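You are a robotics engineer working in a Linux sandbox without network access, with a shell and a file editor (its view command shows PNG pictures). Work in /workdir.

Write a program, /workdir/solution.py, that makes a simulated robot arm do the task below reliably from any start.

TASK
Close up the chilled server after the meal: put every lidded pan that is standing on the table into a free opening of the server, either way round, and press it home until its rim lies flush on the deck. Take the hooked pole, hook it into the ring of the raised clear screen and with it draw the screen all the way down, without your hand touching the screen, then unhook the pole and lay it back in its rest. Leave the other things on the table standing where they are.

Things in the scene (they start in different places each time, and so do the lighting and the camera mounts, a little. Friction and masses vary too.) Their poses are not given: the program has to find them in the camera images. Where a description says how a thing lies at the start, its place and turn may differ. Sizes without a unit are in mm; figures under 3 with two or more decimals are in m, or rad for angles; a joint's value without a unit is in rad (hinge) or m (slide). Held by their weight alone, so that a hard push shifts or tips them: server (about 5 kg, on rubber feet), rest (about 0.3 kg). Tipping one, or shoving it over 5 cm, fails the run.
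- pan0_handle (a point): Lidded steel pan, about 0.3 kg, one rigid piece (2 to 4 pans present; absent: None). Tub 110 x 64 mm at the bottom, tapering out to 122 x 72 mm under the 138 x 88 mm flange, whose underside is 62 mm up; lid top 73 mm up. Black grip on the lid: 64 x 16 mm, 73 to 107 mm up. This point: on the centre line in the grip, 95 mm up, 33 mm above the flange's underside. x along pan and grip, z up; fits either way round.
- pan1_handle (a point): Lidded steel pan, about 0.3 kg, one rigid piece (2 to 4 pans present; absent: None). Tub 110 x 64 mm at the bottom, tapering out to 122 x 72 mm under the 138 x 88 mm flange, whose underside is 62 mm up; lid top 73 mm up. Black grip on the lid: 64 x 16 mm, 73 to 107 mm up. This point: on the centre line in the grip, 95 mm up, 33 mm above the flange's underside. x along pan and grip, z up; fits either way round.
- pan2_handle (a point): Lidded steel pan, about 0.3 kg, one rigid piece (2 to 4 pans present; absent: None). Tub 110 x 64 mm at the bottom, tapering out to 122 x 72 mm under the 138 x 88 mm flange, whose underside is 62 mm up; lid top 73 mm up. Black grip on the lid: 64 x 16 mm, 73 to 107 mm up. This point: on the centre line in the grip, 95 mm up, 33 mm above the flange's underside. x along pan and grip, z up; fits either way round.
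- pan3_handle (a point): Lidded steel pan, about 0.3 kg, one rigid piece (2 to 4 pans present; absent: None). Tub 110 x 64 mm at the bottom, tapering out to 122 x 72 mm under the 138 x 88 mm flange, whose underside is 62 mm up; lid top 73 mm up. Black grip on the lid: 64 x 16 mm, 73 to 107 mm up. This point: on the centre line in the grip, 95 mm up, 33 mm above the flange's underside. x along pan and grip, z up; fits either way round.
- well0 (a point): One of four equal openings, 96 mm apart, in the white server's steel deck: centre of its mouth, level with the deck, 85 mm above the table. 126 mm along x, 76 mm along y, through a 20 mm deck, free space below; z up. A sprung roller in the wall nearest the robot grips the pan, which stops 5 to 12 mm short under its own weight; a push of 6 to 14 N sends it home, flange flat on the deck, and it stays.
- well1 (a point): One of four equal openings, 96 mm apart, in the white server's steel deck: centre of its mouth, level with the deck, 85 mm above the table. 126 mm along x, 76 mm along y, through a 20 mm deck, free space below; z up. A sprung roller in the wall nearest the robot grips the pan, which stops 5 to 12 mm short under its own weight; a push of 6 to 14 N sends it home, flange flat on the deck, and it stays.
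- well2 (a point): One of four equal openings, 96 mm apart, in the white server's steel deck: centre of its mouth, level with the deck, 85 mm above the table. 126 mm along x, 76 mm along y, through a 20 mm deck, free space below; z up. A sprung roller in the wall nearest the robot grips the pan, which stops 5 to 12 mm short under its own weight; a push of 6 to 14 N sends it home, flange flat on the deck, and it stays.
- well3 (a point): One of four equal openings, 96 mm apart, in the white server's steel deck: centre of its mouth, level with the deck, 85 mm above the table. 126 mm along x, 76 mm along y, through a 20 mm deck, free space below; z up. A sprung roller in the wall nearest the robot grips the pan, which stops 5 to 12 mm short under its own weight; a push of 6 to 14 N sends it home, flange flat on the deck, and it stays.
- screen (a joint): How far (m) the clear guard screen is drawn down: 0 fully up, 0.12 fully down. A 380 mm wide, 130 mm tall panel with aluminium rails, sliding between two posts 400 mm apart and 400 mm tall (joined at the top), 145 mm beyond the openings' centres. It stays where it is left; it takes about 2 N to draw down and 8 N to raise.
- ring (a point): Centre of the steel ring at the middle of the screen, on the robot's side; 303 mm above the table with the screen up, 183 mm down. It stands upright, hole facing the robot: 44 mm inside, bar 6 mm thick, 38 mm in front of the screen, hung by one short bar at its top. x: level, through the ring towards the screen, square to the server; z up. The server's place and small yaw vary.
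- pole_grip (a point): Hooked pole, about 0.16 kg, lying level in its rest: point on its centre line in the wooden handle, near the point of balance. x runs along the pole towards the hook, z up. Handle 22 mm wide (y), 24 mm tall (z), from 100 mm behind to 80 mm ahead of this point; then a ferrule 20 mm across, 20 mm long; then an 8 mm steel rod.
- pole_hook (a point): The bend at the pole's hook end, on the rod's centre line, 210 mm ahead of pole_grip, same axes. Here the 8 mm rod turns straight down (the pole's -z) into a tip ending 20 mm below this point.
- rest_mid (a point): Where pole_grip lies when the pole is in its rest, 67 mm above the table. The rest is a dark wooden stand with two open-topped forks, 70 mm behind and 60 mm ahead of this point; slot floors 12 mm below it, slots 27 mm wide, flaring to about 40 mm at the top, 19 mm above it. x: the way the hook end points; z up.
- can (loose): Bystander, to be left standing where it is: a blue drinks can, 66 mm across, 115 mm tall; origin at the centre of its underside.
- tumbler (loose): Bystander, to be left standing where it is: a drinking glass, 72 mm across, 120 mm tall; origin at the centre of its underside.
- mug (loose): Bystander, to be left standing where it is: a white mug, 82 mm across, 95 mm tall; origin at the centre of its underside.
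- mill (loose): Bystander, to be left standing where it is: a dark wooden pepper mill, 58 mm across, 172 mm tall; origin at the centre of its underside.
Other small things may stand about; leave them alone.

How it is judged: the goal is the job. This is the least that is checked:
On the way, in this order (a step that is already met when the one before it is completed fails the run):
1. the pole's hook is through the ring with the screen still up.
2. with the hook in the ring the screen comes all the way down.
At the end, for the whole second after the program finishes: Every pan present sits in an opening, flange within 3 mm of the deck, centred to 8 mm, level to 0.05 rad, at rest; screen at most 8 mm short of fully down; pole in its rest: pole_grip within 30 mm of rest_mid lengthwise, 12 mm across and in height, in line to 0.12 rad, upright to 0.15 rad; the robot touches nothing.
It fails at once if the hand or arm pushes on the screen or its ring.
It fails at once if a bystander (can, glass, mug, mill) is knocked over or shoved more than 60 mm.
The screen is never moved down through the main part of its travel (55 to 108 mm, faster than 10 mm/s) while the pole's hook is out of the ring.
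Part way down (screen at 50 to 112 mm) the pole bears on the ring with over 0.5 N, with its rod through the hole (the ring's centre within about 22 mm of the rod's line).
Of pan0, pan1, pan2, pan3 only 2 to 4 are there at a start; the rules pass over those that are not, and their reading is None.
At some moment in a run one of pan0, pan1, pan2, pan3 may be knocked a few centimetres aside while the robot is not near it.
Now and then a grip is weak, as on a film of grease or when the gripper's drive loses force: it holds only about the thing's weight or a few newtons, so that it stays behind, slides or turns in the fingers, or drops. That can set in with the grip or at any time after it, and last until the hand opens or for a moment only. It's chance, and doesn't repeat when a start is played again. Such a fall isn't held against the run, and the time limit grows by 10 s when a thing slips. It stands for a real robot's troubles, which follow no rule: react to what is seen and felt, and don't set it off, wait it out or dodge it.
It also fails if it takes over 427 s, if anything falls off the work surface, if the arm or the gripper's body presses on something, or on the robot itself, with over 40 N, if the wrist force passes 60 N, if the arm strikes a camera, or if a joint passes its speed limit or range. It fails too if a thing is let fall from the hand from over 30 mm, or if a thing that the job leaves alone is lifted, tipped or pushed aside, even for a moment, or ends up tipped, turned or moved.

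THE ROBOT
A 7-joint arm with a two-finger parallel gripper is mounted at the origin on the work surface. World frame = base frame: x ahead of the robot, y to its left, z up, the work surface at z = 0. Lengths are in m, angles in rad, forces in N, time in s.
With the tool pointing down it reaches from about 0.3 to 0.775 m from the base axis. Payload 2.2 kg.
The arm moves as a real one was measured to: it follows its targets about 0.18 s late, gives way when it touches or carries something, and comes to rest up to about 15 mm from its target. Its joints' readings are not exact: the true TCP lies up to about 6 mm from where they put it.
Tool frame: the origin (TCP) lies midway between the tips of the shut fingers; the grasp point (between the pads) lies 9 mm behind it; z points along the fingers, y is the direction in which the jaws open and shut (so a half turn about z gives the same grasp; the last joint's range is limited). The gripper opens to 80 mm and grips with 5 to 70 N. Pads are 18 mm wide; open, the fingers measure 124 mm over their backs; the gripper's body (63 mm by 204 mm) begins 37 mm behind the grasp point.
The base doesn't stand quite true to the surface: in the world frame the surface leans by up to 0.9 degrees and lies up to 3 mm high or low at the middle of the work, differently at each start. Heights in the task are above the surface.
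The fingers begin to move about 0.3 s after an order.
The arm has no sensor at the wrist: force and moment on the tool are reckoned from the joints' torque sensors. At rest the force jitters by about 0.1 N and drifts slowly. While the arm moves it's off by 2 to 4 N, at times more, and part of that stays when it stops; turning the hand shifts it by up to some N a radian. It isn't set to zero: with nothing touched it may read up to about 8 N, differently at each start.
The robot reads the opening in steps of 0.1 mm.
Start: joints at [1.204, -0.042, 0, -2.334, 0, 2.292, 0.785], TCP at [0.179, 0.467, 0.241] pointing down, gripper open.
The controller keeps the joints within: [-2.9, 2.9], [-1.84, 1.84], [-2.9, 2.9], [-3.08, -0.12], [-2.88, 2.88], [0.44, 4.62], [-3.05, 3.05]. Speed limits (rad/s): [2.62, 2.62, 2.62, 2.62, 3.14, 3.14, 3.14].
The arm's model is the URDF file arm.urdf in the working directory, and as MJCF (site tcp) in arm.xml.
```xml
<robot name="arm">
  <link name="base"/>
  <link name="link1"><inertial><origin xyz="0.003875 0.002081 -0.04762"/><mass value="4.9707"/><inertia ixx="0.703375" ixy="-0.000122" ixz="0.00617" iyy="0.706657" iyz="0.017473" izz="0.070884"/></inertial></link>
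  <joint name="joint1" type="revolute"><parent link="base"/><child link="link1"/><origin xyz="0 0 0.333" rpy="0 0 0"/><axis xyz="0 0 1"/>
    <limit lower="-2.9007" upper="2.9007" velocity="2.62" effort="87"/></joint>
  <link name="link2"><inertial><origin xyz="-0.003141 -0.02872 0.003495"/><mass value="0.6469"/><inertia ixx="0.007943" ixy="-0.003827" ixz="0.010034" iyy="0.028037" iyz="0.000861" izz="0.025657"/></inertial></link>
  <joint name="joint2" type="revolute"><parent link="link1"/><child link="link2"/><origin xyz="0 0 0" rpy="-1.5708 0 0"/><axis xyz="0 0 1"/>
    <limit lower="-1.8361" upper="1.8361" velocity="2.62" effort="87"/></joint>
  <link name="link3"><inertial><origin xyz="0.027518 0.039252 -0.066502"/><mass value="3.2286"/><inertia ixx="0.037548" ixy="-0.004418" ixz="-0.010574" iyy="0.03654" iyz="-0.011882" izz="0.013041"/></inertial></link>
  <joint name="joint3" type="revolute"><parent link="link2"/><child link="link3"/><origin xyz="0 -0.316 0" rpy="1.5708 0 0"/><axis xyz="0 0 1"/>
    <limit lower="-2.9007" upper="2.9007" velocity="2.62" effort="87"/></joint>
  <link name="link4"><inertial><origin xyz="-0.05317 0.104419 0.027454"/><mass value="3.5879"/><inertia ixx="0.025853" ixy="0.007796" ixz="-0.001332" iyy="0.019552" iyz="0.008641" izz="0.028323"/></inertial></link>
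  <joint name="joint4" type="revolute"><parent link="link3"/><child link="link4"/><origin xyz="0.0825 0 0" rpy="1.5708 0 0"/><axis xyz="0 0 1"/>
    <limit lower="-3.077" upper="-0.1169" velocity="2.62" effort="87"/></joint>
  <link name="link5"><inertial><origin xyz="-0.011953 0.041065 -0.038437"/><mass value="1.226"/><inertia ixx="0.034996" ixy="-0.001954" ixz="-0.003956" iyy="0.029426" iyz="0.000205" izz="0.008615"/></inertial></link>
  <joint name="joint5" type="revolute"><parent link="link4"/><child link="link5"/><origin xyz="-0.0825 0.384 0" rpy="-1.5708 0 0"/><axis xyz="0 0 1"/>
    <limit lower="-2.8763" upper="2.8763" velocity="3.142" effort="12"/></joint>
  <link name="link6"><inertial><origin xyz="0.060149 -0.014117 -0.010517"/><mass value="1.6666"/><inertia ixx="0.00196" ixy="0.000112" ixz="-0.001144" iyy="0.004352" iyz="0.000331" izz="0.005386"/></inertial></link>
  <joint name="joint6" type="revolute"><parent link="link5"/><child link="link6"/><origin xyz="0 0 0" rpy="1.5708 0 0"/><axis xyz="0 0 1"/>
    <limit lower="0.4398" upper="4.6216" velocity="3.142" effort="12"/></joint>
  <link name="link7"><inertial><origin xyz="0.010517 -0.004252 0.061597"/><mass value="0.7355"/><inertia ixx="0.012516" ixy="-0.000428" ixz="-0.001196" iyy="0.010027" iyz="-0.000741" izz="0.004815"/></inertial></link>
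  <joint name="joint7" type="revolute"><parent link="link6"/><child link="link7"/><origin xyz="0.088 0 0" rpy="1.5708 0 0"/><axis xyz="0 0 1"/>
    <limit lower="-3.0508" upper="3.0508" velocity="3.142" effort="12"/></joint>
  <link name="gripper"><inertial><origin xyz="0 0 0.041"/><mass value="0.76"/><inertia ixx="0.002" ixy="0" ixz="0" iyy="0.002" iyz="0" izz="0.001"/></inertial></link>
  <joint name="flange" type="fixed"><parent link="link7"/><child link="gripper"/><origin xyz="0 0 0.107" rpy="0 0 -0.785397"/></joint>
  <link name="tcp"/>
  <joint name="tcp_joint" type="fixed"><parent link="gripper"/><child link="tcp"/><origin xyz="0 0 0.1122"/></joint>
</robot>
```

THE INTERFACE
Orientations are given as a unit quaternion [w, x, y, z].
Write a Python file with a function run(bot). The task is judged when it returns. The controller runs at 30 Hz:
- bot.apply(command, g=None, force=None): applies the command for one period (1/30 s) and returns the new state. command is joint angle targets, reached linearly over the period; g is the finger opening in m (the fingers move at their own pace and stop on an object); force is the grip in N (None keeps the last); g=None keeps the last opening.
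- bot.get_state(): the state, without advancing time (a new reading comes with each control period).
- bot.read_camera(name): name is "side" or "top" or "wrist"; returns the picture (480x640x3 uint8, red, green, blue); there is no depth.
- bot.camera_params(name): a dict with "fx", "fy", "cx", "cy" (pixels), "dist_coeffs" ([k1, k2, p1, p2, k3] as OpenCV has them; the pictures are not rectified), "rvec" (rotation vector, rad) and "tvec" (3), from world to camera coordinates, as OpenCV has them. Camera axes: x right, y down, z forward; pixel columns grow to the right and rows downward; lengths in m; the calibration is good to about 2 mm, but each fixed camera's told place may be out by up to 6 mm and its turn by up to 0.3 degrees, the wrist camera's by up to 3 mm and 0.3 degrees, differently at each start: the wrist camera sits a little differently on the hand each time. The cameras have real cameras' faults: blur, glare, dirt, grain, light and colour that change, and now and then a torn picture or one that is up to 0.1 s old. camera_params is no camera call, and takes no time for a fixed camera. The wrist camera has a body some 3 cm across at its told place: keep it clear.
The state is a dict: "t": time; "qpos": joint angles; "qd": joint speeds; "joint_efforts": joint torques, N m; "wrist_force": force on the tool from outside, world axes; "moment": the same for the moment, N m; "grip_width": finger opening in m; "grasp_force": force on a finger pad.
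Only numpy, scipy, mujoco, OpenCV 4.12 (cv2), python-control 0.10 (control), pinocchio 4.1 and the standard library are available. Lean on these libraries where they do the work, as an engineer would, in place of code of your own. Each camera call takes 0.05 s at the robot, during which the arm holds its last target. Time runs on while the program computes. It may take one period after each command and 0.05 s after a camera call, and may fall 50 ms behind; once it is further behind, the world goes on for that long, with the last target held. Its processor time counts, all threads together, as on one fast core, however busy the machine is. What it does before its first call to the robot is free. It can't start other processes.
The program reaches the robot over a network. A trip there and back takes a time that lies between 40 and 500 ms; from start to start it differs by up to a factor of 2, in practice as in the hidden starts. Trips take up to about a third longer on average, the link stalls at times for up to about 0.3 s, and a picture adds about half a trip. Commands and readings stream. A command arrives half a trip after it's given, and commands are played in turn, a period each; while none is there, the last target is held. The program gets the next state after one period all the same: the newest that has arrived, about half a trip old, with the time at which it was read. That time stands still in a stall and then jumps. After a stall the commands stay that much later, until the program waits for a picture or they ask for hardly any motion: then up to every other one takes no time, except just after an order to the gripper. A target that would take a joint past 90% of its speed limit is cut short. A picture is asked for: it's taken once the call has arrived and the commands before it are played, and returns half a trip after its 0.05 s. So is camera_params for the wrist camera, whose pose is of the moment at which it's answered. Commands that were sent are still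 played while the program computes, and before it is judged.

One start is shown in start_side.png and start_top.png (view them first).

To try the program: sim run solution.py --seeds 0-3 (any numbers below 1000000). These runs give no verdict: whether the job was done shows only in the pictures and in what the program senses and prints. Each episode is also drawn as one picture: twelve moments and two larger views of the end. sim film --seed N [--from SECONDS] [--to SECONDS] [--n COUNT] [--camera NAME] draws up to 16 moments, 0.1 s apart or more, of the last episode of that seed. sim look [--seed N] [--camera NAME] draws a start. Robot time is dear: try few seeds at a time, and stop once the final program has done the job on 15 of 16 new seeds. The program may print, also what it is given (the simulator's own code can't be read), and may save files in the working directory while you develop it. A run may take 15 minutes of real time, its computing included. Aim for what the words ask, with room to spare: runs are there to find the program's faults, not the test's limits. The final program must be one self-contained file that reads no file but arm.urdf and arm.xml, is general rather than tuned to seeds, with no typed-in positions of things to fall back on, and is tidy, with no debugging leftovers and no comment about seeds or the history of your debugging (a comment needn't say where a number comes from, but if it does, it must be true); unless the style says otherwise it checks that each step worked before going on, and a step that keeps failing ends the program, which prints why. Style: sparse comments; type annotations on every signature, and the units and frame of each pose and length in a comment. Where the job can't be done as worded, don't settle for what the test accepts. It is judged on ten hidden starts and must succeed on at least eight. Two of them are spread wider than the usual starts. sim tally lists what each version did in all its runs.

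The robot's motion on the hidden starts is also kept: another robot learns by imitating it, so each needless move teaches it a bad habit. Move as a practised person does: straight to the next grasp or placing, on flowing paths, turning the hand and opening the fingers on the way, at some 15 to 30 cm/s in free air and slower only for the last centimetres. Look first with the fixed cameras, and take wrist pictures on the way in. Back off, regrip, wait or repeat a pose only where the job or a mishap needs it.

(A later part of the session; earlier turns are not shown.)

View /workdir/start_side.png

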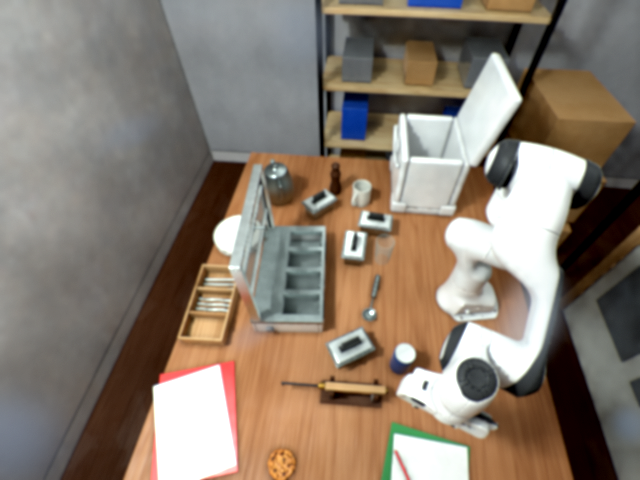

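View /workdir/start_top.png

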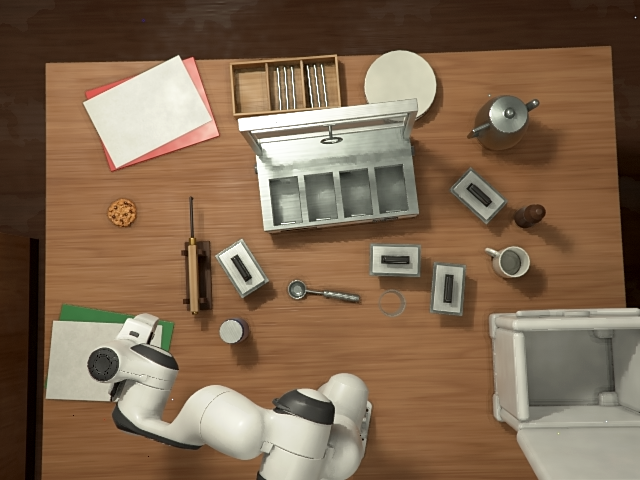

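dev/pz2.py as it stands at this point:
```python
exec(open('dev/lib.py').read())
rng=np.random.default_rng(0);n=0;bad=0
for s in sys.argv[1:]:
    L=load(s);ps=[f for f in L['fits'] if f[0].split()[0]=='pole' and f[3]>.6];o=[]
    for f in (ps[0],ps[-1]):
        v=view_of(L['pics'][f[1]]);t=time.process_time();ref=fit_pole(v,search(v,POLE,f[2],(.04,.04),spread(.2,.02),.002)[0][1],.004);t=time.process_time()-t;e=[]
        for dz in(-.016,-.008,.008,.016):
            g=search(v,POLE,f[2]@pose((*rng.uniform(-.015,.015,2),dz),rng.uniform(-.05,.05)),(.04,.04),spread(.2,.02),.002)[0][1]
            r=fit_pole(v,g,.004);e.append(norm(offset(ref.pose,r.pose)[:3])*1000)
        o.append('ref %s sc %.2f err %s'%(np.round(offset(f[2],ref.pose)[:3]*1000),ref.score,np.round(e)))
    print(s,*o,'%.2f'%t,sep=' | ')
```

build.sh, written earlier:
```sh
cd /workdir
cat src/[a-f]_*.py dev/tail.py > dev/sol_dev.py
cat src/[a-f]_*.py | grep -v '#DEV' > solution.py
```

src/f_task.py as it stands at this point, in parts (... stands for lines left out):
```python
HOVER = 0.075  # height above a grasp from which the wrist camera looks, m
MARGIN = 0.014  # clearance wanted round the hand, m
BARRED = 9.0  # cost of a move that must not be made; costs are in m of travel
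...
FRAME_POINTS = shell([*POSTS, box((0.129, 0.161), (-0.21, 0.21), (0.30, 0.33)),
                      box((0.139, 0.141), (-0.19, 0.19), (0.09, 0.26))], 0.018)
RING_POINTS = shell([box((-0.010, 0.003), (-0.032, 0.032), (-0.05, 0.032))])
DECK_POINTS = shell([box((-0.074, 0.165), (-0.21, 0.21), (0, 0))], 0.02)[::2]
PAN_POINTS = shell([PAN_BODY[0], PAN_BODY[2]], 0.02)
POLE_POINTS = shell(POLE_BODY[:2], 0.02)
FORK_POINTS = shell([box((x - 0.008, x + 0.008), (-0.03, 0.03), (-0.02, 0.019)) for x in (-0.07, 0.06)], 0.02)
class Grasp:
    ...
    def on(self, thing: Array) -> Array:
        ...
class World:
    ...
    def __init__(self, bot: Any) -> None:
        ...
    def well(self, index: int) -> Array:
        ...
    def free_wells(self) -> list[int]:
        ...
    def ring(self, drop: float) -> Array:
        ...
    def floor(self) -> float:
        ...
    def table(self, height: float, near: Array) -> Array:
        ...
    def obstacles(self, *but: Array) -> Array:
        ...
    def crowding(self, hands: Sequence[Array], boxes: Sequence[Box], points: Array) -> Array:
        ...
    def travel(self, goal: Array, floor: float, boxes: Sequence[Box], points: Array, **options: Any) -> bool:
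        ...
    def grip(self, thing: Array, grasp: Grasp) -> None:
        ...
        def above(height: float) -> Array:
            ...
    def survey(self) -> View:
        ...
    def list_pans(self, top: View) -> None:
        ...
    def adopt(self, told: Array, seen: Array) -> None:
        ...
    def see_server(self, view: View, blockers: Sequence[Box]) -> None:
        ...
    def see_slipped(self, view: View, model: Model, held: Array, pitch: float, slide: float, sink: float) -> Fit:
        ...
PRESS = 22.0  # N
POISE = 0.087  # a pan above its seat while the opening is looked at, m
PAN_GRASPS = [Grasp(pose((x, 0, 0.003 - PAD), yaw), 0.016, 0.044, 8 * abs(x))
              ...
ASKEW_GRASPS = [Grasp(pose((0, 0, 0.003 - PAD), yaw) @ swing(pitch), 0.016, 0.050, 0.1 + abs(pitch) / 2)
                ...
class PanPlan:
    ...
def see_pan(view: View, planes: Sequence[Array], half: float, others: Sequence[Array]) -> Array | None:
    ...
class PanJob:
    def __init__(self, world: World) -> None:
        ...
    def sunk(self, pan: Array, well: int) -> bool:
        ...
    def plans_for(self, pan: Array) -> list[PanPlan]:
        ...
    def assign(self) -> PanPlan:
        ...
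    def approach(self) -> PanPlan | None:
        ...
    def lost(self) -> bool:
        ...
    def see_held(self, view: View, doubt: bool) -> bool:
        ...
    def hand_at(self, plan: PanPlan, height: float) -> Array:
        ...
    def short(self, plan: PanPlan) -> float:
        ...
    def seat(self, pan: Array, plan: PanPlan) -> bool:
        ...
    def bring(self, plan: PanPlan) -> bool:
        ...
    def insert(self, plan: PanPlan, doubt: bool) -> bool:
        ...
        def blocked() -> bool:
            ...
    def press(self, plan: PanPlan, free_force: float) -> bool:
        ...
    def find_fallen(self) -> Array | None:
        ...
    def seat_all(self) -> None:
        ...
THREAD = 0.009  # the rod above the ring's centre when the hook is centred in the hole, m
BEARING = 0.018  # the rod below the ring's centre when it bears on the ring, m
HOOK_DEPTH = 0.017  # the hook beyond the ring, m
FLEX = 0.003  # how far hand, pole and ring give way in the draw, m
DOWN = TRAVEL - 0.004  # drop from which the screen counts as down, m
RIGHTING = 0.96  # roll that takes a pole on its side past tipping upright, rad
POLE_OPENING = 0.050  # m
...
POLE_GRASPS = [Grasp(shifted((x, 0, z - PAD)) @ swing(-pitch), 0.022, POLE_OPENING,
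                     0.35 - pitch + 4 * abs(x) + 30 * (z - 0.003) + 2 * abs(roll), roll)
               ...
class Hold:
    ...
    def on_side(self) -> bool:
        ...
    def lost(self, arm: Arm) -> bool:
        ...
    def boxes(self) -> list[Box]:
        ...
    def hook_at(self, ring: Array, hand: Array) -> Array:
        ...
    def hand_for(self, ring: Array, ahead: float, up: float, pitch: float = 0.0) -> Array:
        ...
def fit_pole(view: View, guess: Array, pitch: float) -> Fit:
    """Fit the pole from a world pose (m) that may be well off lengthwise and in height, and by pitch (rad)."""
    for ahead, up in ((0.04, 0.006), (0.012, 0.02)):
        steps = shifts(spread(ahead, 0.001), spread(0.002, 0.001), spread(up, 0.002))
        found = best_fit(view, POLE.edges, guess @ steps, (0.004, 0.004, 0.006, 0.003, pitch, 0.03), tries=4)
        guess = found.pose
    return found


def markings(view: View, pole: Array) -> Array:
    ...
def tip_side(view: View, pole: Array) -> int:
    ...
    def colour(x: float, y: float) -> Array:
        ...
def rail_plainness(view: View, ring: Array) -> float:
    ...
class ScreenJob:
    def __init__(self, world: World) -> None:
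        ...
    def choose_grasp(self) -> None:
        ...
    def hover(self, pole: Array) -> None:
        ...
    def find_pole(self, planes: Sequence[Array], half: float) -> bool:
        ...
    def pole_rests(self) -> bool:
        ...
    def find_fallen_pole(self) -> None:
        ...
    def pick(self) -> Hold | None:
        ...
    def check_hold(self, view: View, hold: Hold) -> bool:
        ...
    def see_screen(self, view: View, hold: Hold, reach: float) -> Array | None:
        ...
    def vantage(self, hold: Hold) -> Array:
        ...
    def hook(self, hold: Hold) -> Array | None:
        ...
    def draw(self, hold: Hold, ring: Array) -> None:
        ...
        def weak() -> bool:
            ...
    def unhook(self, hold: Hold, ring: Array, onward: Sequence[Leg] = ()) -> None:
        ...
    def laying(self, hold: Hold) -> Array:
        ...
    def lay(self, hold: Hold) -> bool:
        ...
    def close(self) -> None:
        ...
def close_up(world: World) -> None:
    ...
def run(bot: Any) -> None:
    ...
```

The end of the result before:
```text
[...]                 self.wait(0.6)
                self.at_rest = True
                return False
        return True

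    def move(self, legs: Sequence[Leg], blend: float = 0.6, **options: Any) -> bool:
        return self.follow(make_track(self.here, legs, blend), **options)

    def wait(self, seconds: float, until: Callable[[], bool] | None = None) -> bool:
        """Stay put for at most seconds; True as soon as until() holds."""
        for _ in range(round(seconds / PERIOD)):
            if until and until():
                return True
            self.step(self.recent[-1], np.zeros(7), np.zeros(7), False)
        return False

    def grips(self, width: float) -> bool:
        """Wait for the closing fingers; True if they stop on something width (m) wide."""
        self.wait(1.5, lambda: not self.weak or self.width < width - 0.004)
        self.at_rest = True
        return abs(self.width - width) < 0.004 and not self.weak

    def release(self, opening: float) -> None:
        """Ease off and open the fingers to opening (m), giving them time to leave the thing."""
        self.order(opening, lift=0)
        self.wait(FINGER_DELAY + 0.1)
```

```bash
cd /workdir && S="20 21 22 24 25 27 52 54 71 109 39 37 36 38 32"; python dev/pz2.py $S 2>&1 | cut -c1-200; sed -i 's/((0.04, 0.006), (0.012, 0.02))/((0.04, 0.012), (0.012, 0.02))/' src/f_task.py; sh build.sh; echo; python dev/pz2.py $S 2>&1 | cut -c1-200
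```

```text
20 | ref [-1. -0.  1.] sc 0.79 err [1. 0. 0. 0.] | ref [-1.  0.  0.] sc 0.80 err [0. 0. 0. 0.] | 0.20
21 | ref [-0.  0.  0.] sc 0.72 err [0. 0. 0. 0.] | ref [-0.  0.  3.] sc 0.73 err [0. 0. 0. 0.] | 0.15
22 | ref [-1. -0.  5.] sc 0.69 err [0. 0. 0. 0.] | ref [-1. -0.  1.] sc 0.72 err [0. 0. 0. 0.] | 0.19
24 | ref [-2. -2. 11.] sc 0.75 err [0. 0. 0. 0.] | ref [-1. -0.  5.] sc 0.76 err [42.  0.  0.  0.] | 0.17
25 | ref [-1. -0.  0.] sc 0.69 err [0. 0. 0. 0.] | ref [ 1. -0. -2.] sc 0.68 err [1. 0. 0. 1.] | 0.19
27 | ref [-1. -0.  1.] sc 0.73 err [0. 0. 0. 0.] | ref [-0.  0.  0.] sc 0.72 err [0. 0. 0. 0.] | 0.19
52 | ref [-0.  0. -0.] sc 0.81 err [0. 0. 0. 0.] | ref [-0.  0.  0.] sc 0.79 err [0. 0. 0. 0.] | 0.18
54 | ref [ 0. -0. -0.] sc 0.79 err [0. 0. 0. 0.] | ref [ 0.  0. -0.] sc 0.81 err [0. 0. 0. 0.] | 0.20
71 | ref [ 0.  0. -0.] sc 0.77 err [0. 0. 0. 0.] | ref [ 0.  0. -0.] sc 0.75 err [0. 0. 0. 0.] | 0.19
109 | ref [ 0.  0. -0.] sc 0.81 err [0. 0. 0. 0.] | ref [ 0.  0. -0.] sc 0.81 err [0. 0. 0. 0.] | 0.19
39 | ref [-24.  -0.  12.] sc 0.77 err [17.  0.  0.  0.] | ref [ 0. -0. -0.] sc 0.77 err [0. 0. 0. 0.] | 0.20
37 | ref [ 0. -0. -0.] sc 0.78 err [0. 0. 0. 0.] | ref [-0.  0.  0.] sc 0.78 err [0. 0. 0. 0.] | 0.18
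Traceback (most recent call last):
  File "/workdir/dev/pz2.py", line 5, in <module>
    for f in (ps[0],ps[-1]):
              ~~^^^
IndexError: list index out of range

20 | ref [-1. -0.  1.] sc 0.79 err [0. 0. 0. 0.] | ref [-1.  0.  0.] sc 0.80 err [0. 0. 0. 0.] | 0.25
21 | ref [-0.  0.  0.] sc 0.72 err [0. 0. 0. 0.] | ref [-0.  0.  3.] sc 0.73 err [0. 0. 0. 0.] | 0.21
22 | ref [-1. -0.  5.] sc 0.69 err [0. 0. 0. 0.] | ref [-1. -0.  1.] sc 0.72 err [0. 0. 0. 0.] | 0.22
24 | ref [-2. -2. 11.] sc 0.75 err [0. 0. 0. 0.] | ref [-1. -0.  5.] sc 0.76 err [42.  0.  0.  0.] | 0.22
25 | ref [-1. -0.  0.] sc 0.69 err [0. 0. 0. 0.] | ref [ 1. -0. -2.] sc 0.68 err [0. 0. 0. 0.] | 0.22
27 | ref [-1. -0.  1.] sc 0.73 err [0. 0. 0. 0.] | ref [-0.  0.  0.] sc 0.72 err [0. 0. 0. 0.] | 0.24
52 | ref [-0.  0. -0.] sc 0.81 err [0. 0. 0. 0.] | ref [-0.  0.  0.] sc 0.79 err [0. 0. 0. 0.] | 0.23
54 | ref [ 0. -0. -0.] sc 0.79 err [0. 0. 0. 0.] | ref [ 0.  0. -0.] sc 0.81 err [0. 0. 0. 0.] | 0.21
71 | ref [ 0.  0. -0.] sc 0.77 err [0. 0. 0. 0.] | ref [ 0.  0. -0.] sc 0.75 err [0. 0. 0. 0.] | 0.22
109 | ref [ 0.  0. -0.] sc 0.81 err [0. 0. 0. 0.] | ref [ 0.  0. -0.] sc 0.81 err [0. 0. 0. 0.] | 0.22
39 | ref [-24.  -0.  12.] sc 0.76 err [17.  0.  0.  0.] | ref [ 0. -0. -0.] sc 0.77 err [0. 0. 0. 0.] | 0.23
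37 | ref [ 0. -0. -0.] sc 0.78 err [0. 0. 0. 0.] | ref [-0.  0.  0.] sc 0.78 err [0. 0. 0. 0.] | 0.21
Traceback (most recent call last):
  File "/workdir/dev/pz2.py", line 5, in <module>
    for f in (ps[0],ps[-1]):
              ~~^^^
IndexError: list index out of range
```

```bash
cd /workdir && sed -i 's/((0.04, 0.012), (0.012, 0.02))/((0.04, 0.006), (0.012, 0.02))/' src/f_task.py; sh build.sh; awk 'length>120' solution.py; grep -nE 'say\(|log\(|DEV|log_' solution.py; time sim run solution.py --seeds 200-203
```

```text
254:        return np.log(self.sample(self.project(carry(frame, grid))) + 8)
293:            scores[:, dark] = 3 * np.tanh(np.log(outer / inner))
754:        return np.log(view.sample(view.project(points))[..., :2].mean(-1) + 10)
811:        red = np.log(colour[..., 0] / colour[..., 2])
1324:    return float(np.tanh(np.log(below / max(front, top))))
seed 200: ran (78.54 s, 3.05 s of it while the program computed)
  peaks (forces smoothed over 0.04 s; joint_speed as a share of its limit): {'wrist_N': 24.58, 'joint_speed': 0.58}
  printed:
    The pole slipped in the fingers
    Done: pans seated, screen down, pole in its rest
seed 201: ran (49.53 s, 1.45 s of it while the program computed)
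  peaks (forces smoothed over 0.04 s; joint_speed as a share of its limit): {'wrist_N': 24.75, 'joint_speed': 0.55}
  printed:
    Done: pans seated, screen down, pole in its rest
seed 202: ran (46.42 s, 1.43 s of it while the program computed)
  peaks (forces smoothed over 0.04 s; joint_speed as a share of its limit): {'wrist_N': 24.36, 'joint_speed': 0.42}
  printed:
    Done: pans seated, screen down, pole in its rest
seed 203: ran (45.33 s, 1.44 s of it while the program computed)
  peaks (forces smoothed over 0.04 s; joint_speed as a share of its limit): {'wrist_N': 23.75, 'joint_speed': 0.38}
  printed:
    Done: pans seated, screen down, pole in its rest
seed 200 drawn, picture: /workdir/pics/film_86_200.png
seed 201 drawn, picture: /workdir/pics/film_86_201.png
seed 202 drawn, picture: /workdir/pics/film_86_202.png
seed 203 drawn, picture: /workdir/pics/film_86_203.png
4 run

real	1m58.387s
user	0m0.029s
sys	0m0.004s
```

View /workdir/pics/film_86_200.png

View /workdir/pics/film_86_201.png

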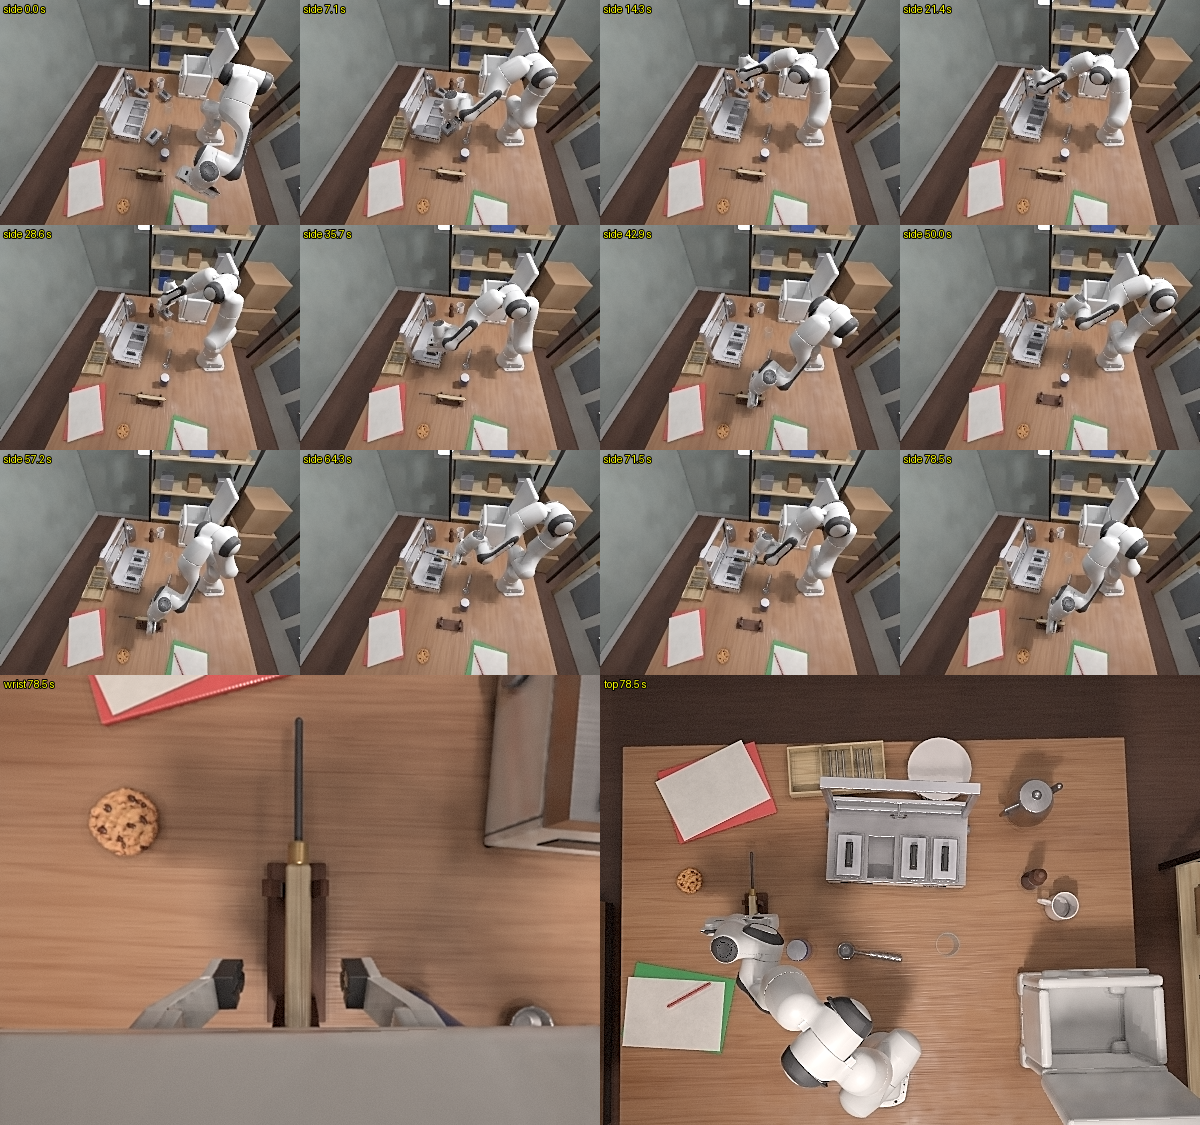

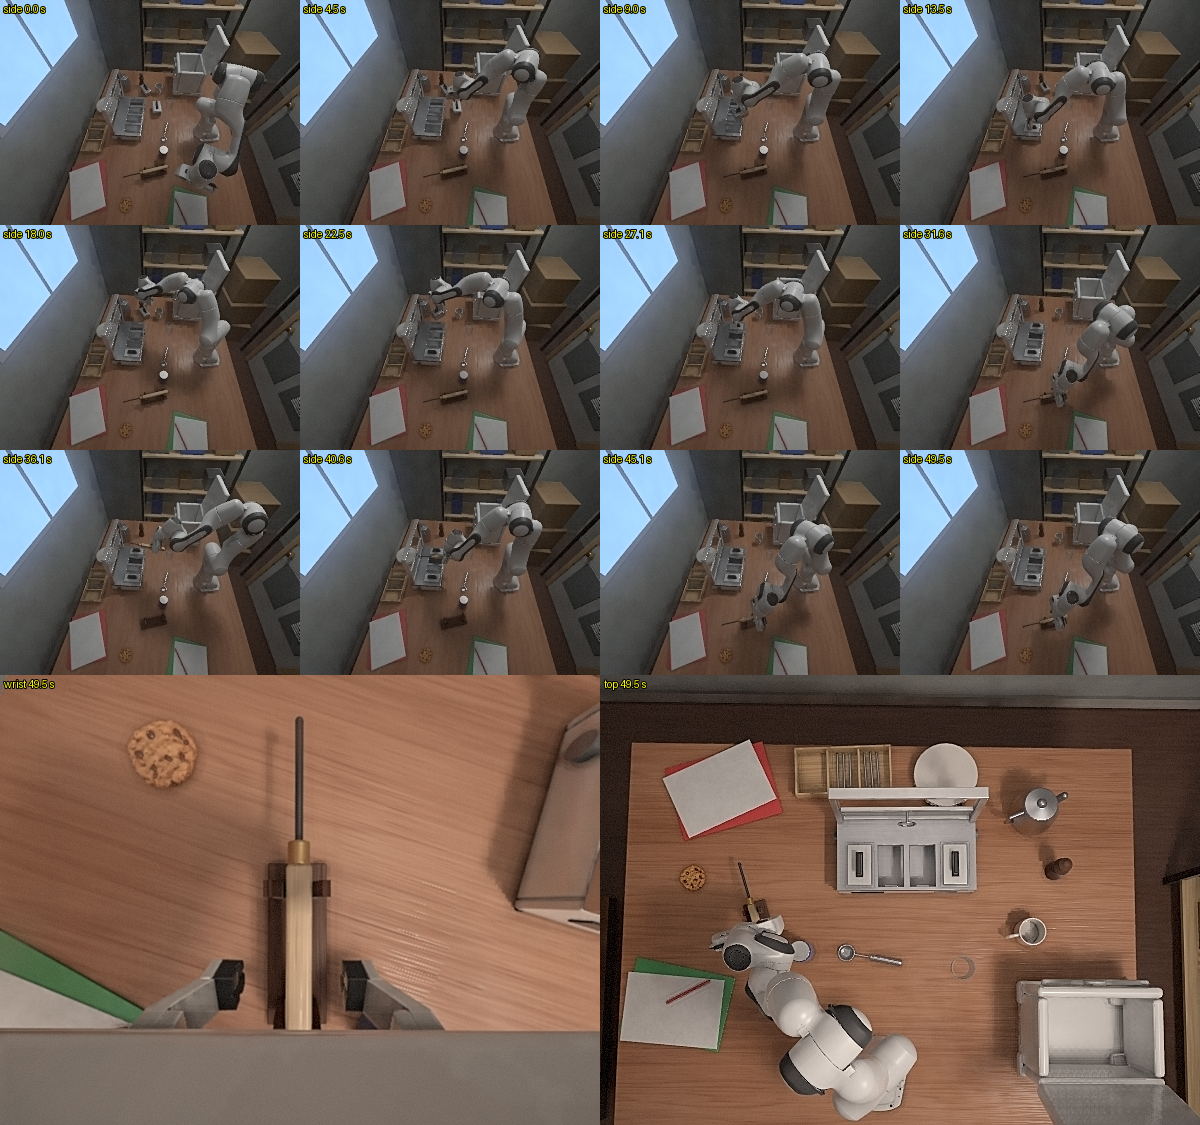

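```bash
cd /workdir && sim film --seed 200 --from 42 --to 54 --n 16 --camera wrist
```

View /workdir/pics/film_86_202.png

View /workdir/pics/film_86_203.png

```text
picture: /workdir/pics/part_1_200.png
```

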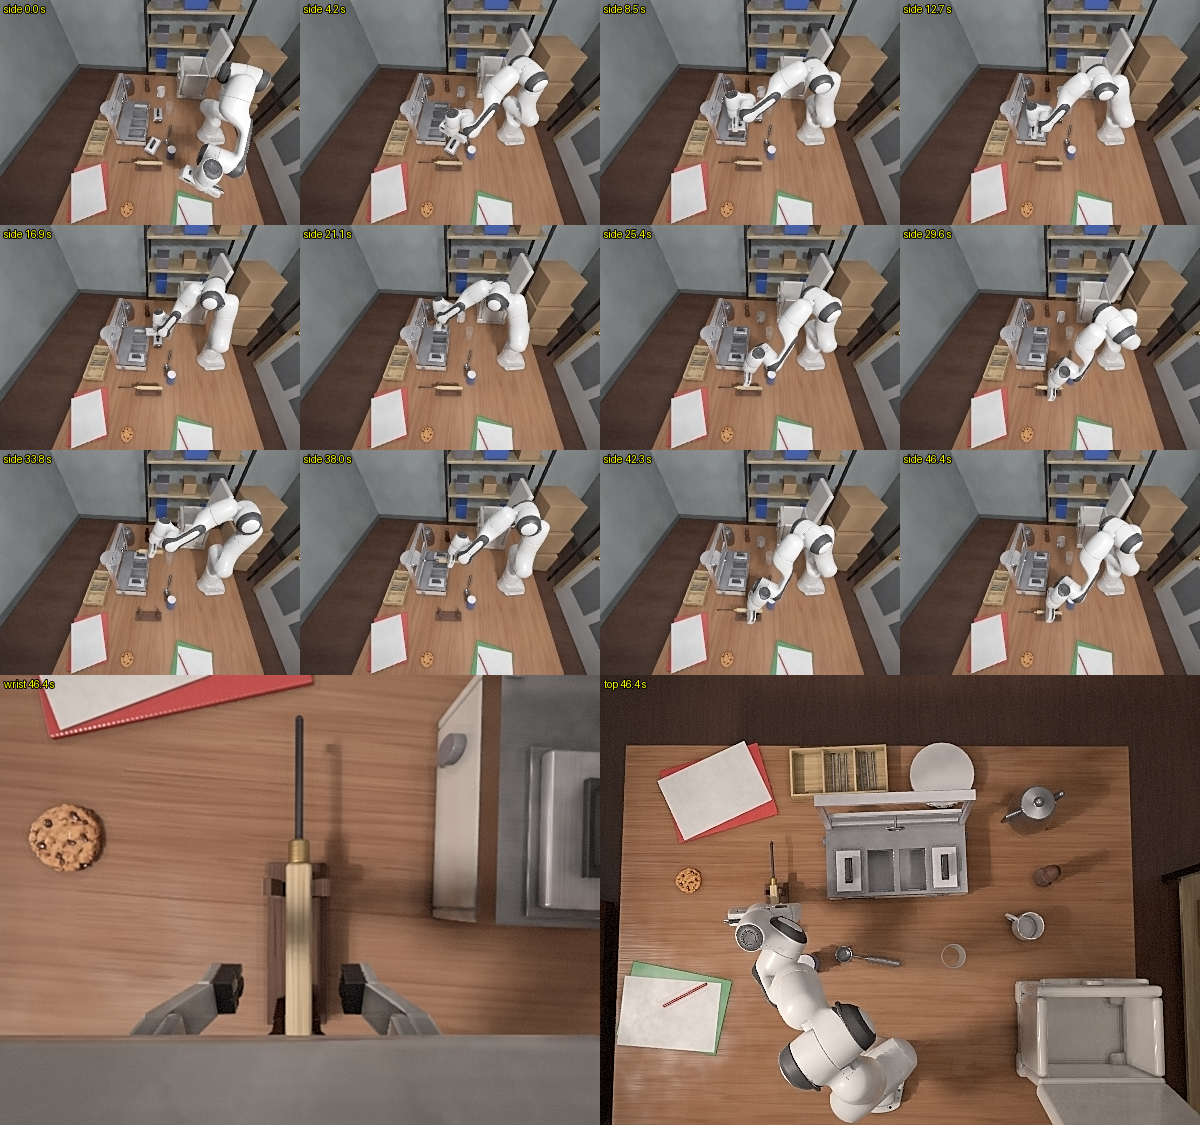

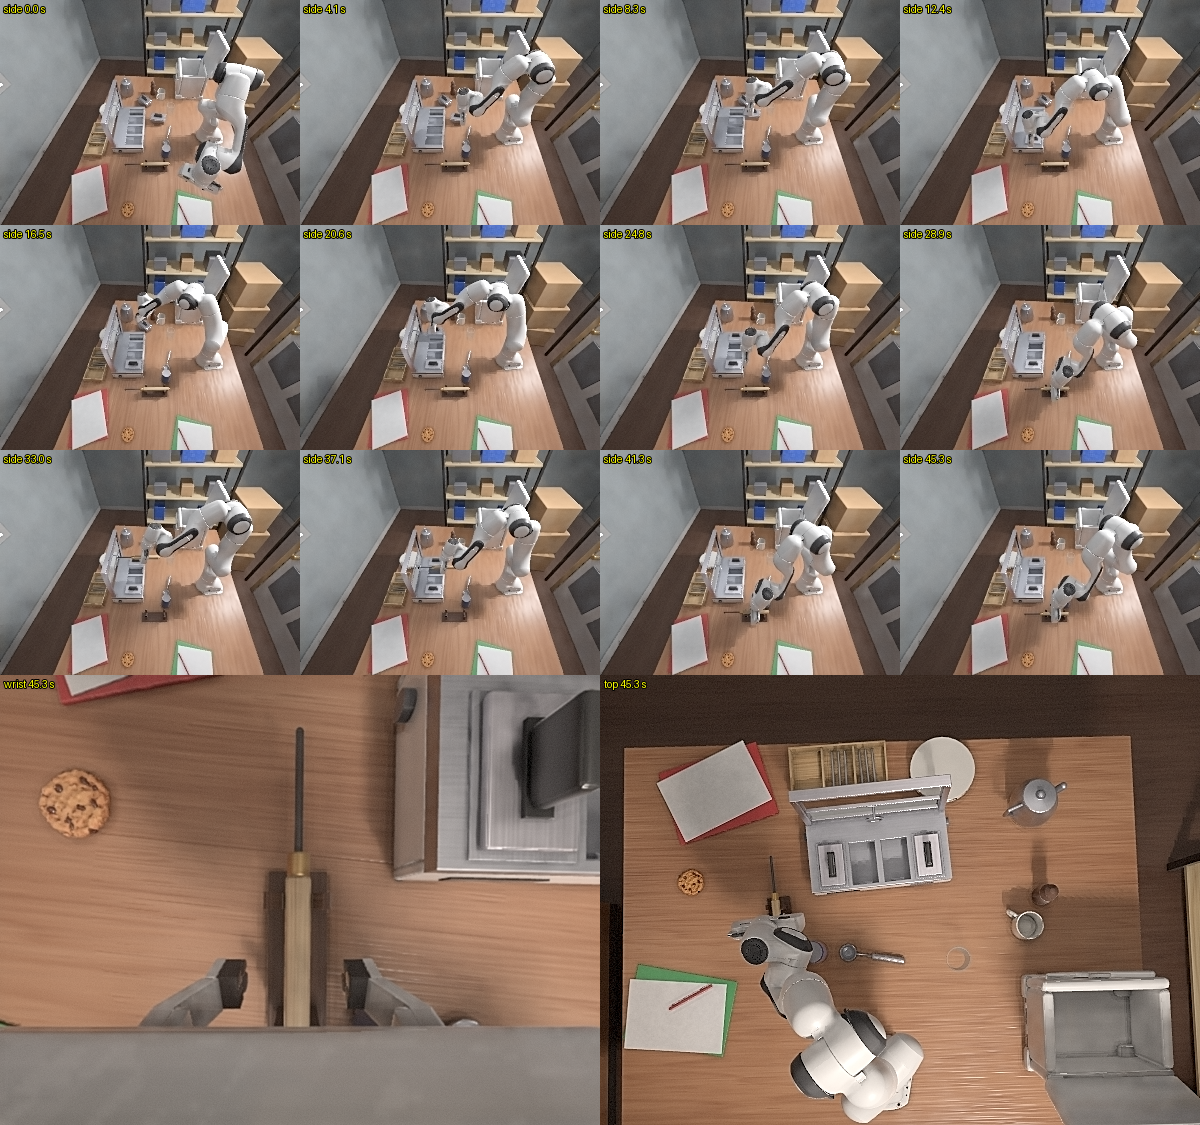

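View /workdir/pics/part_1_200.png

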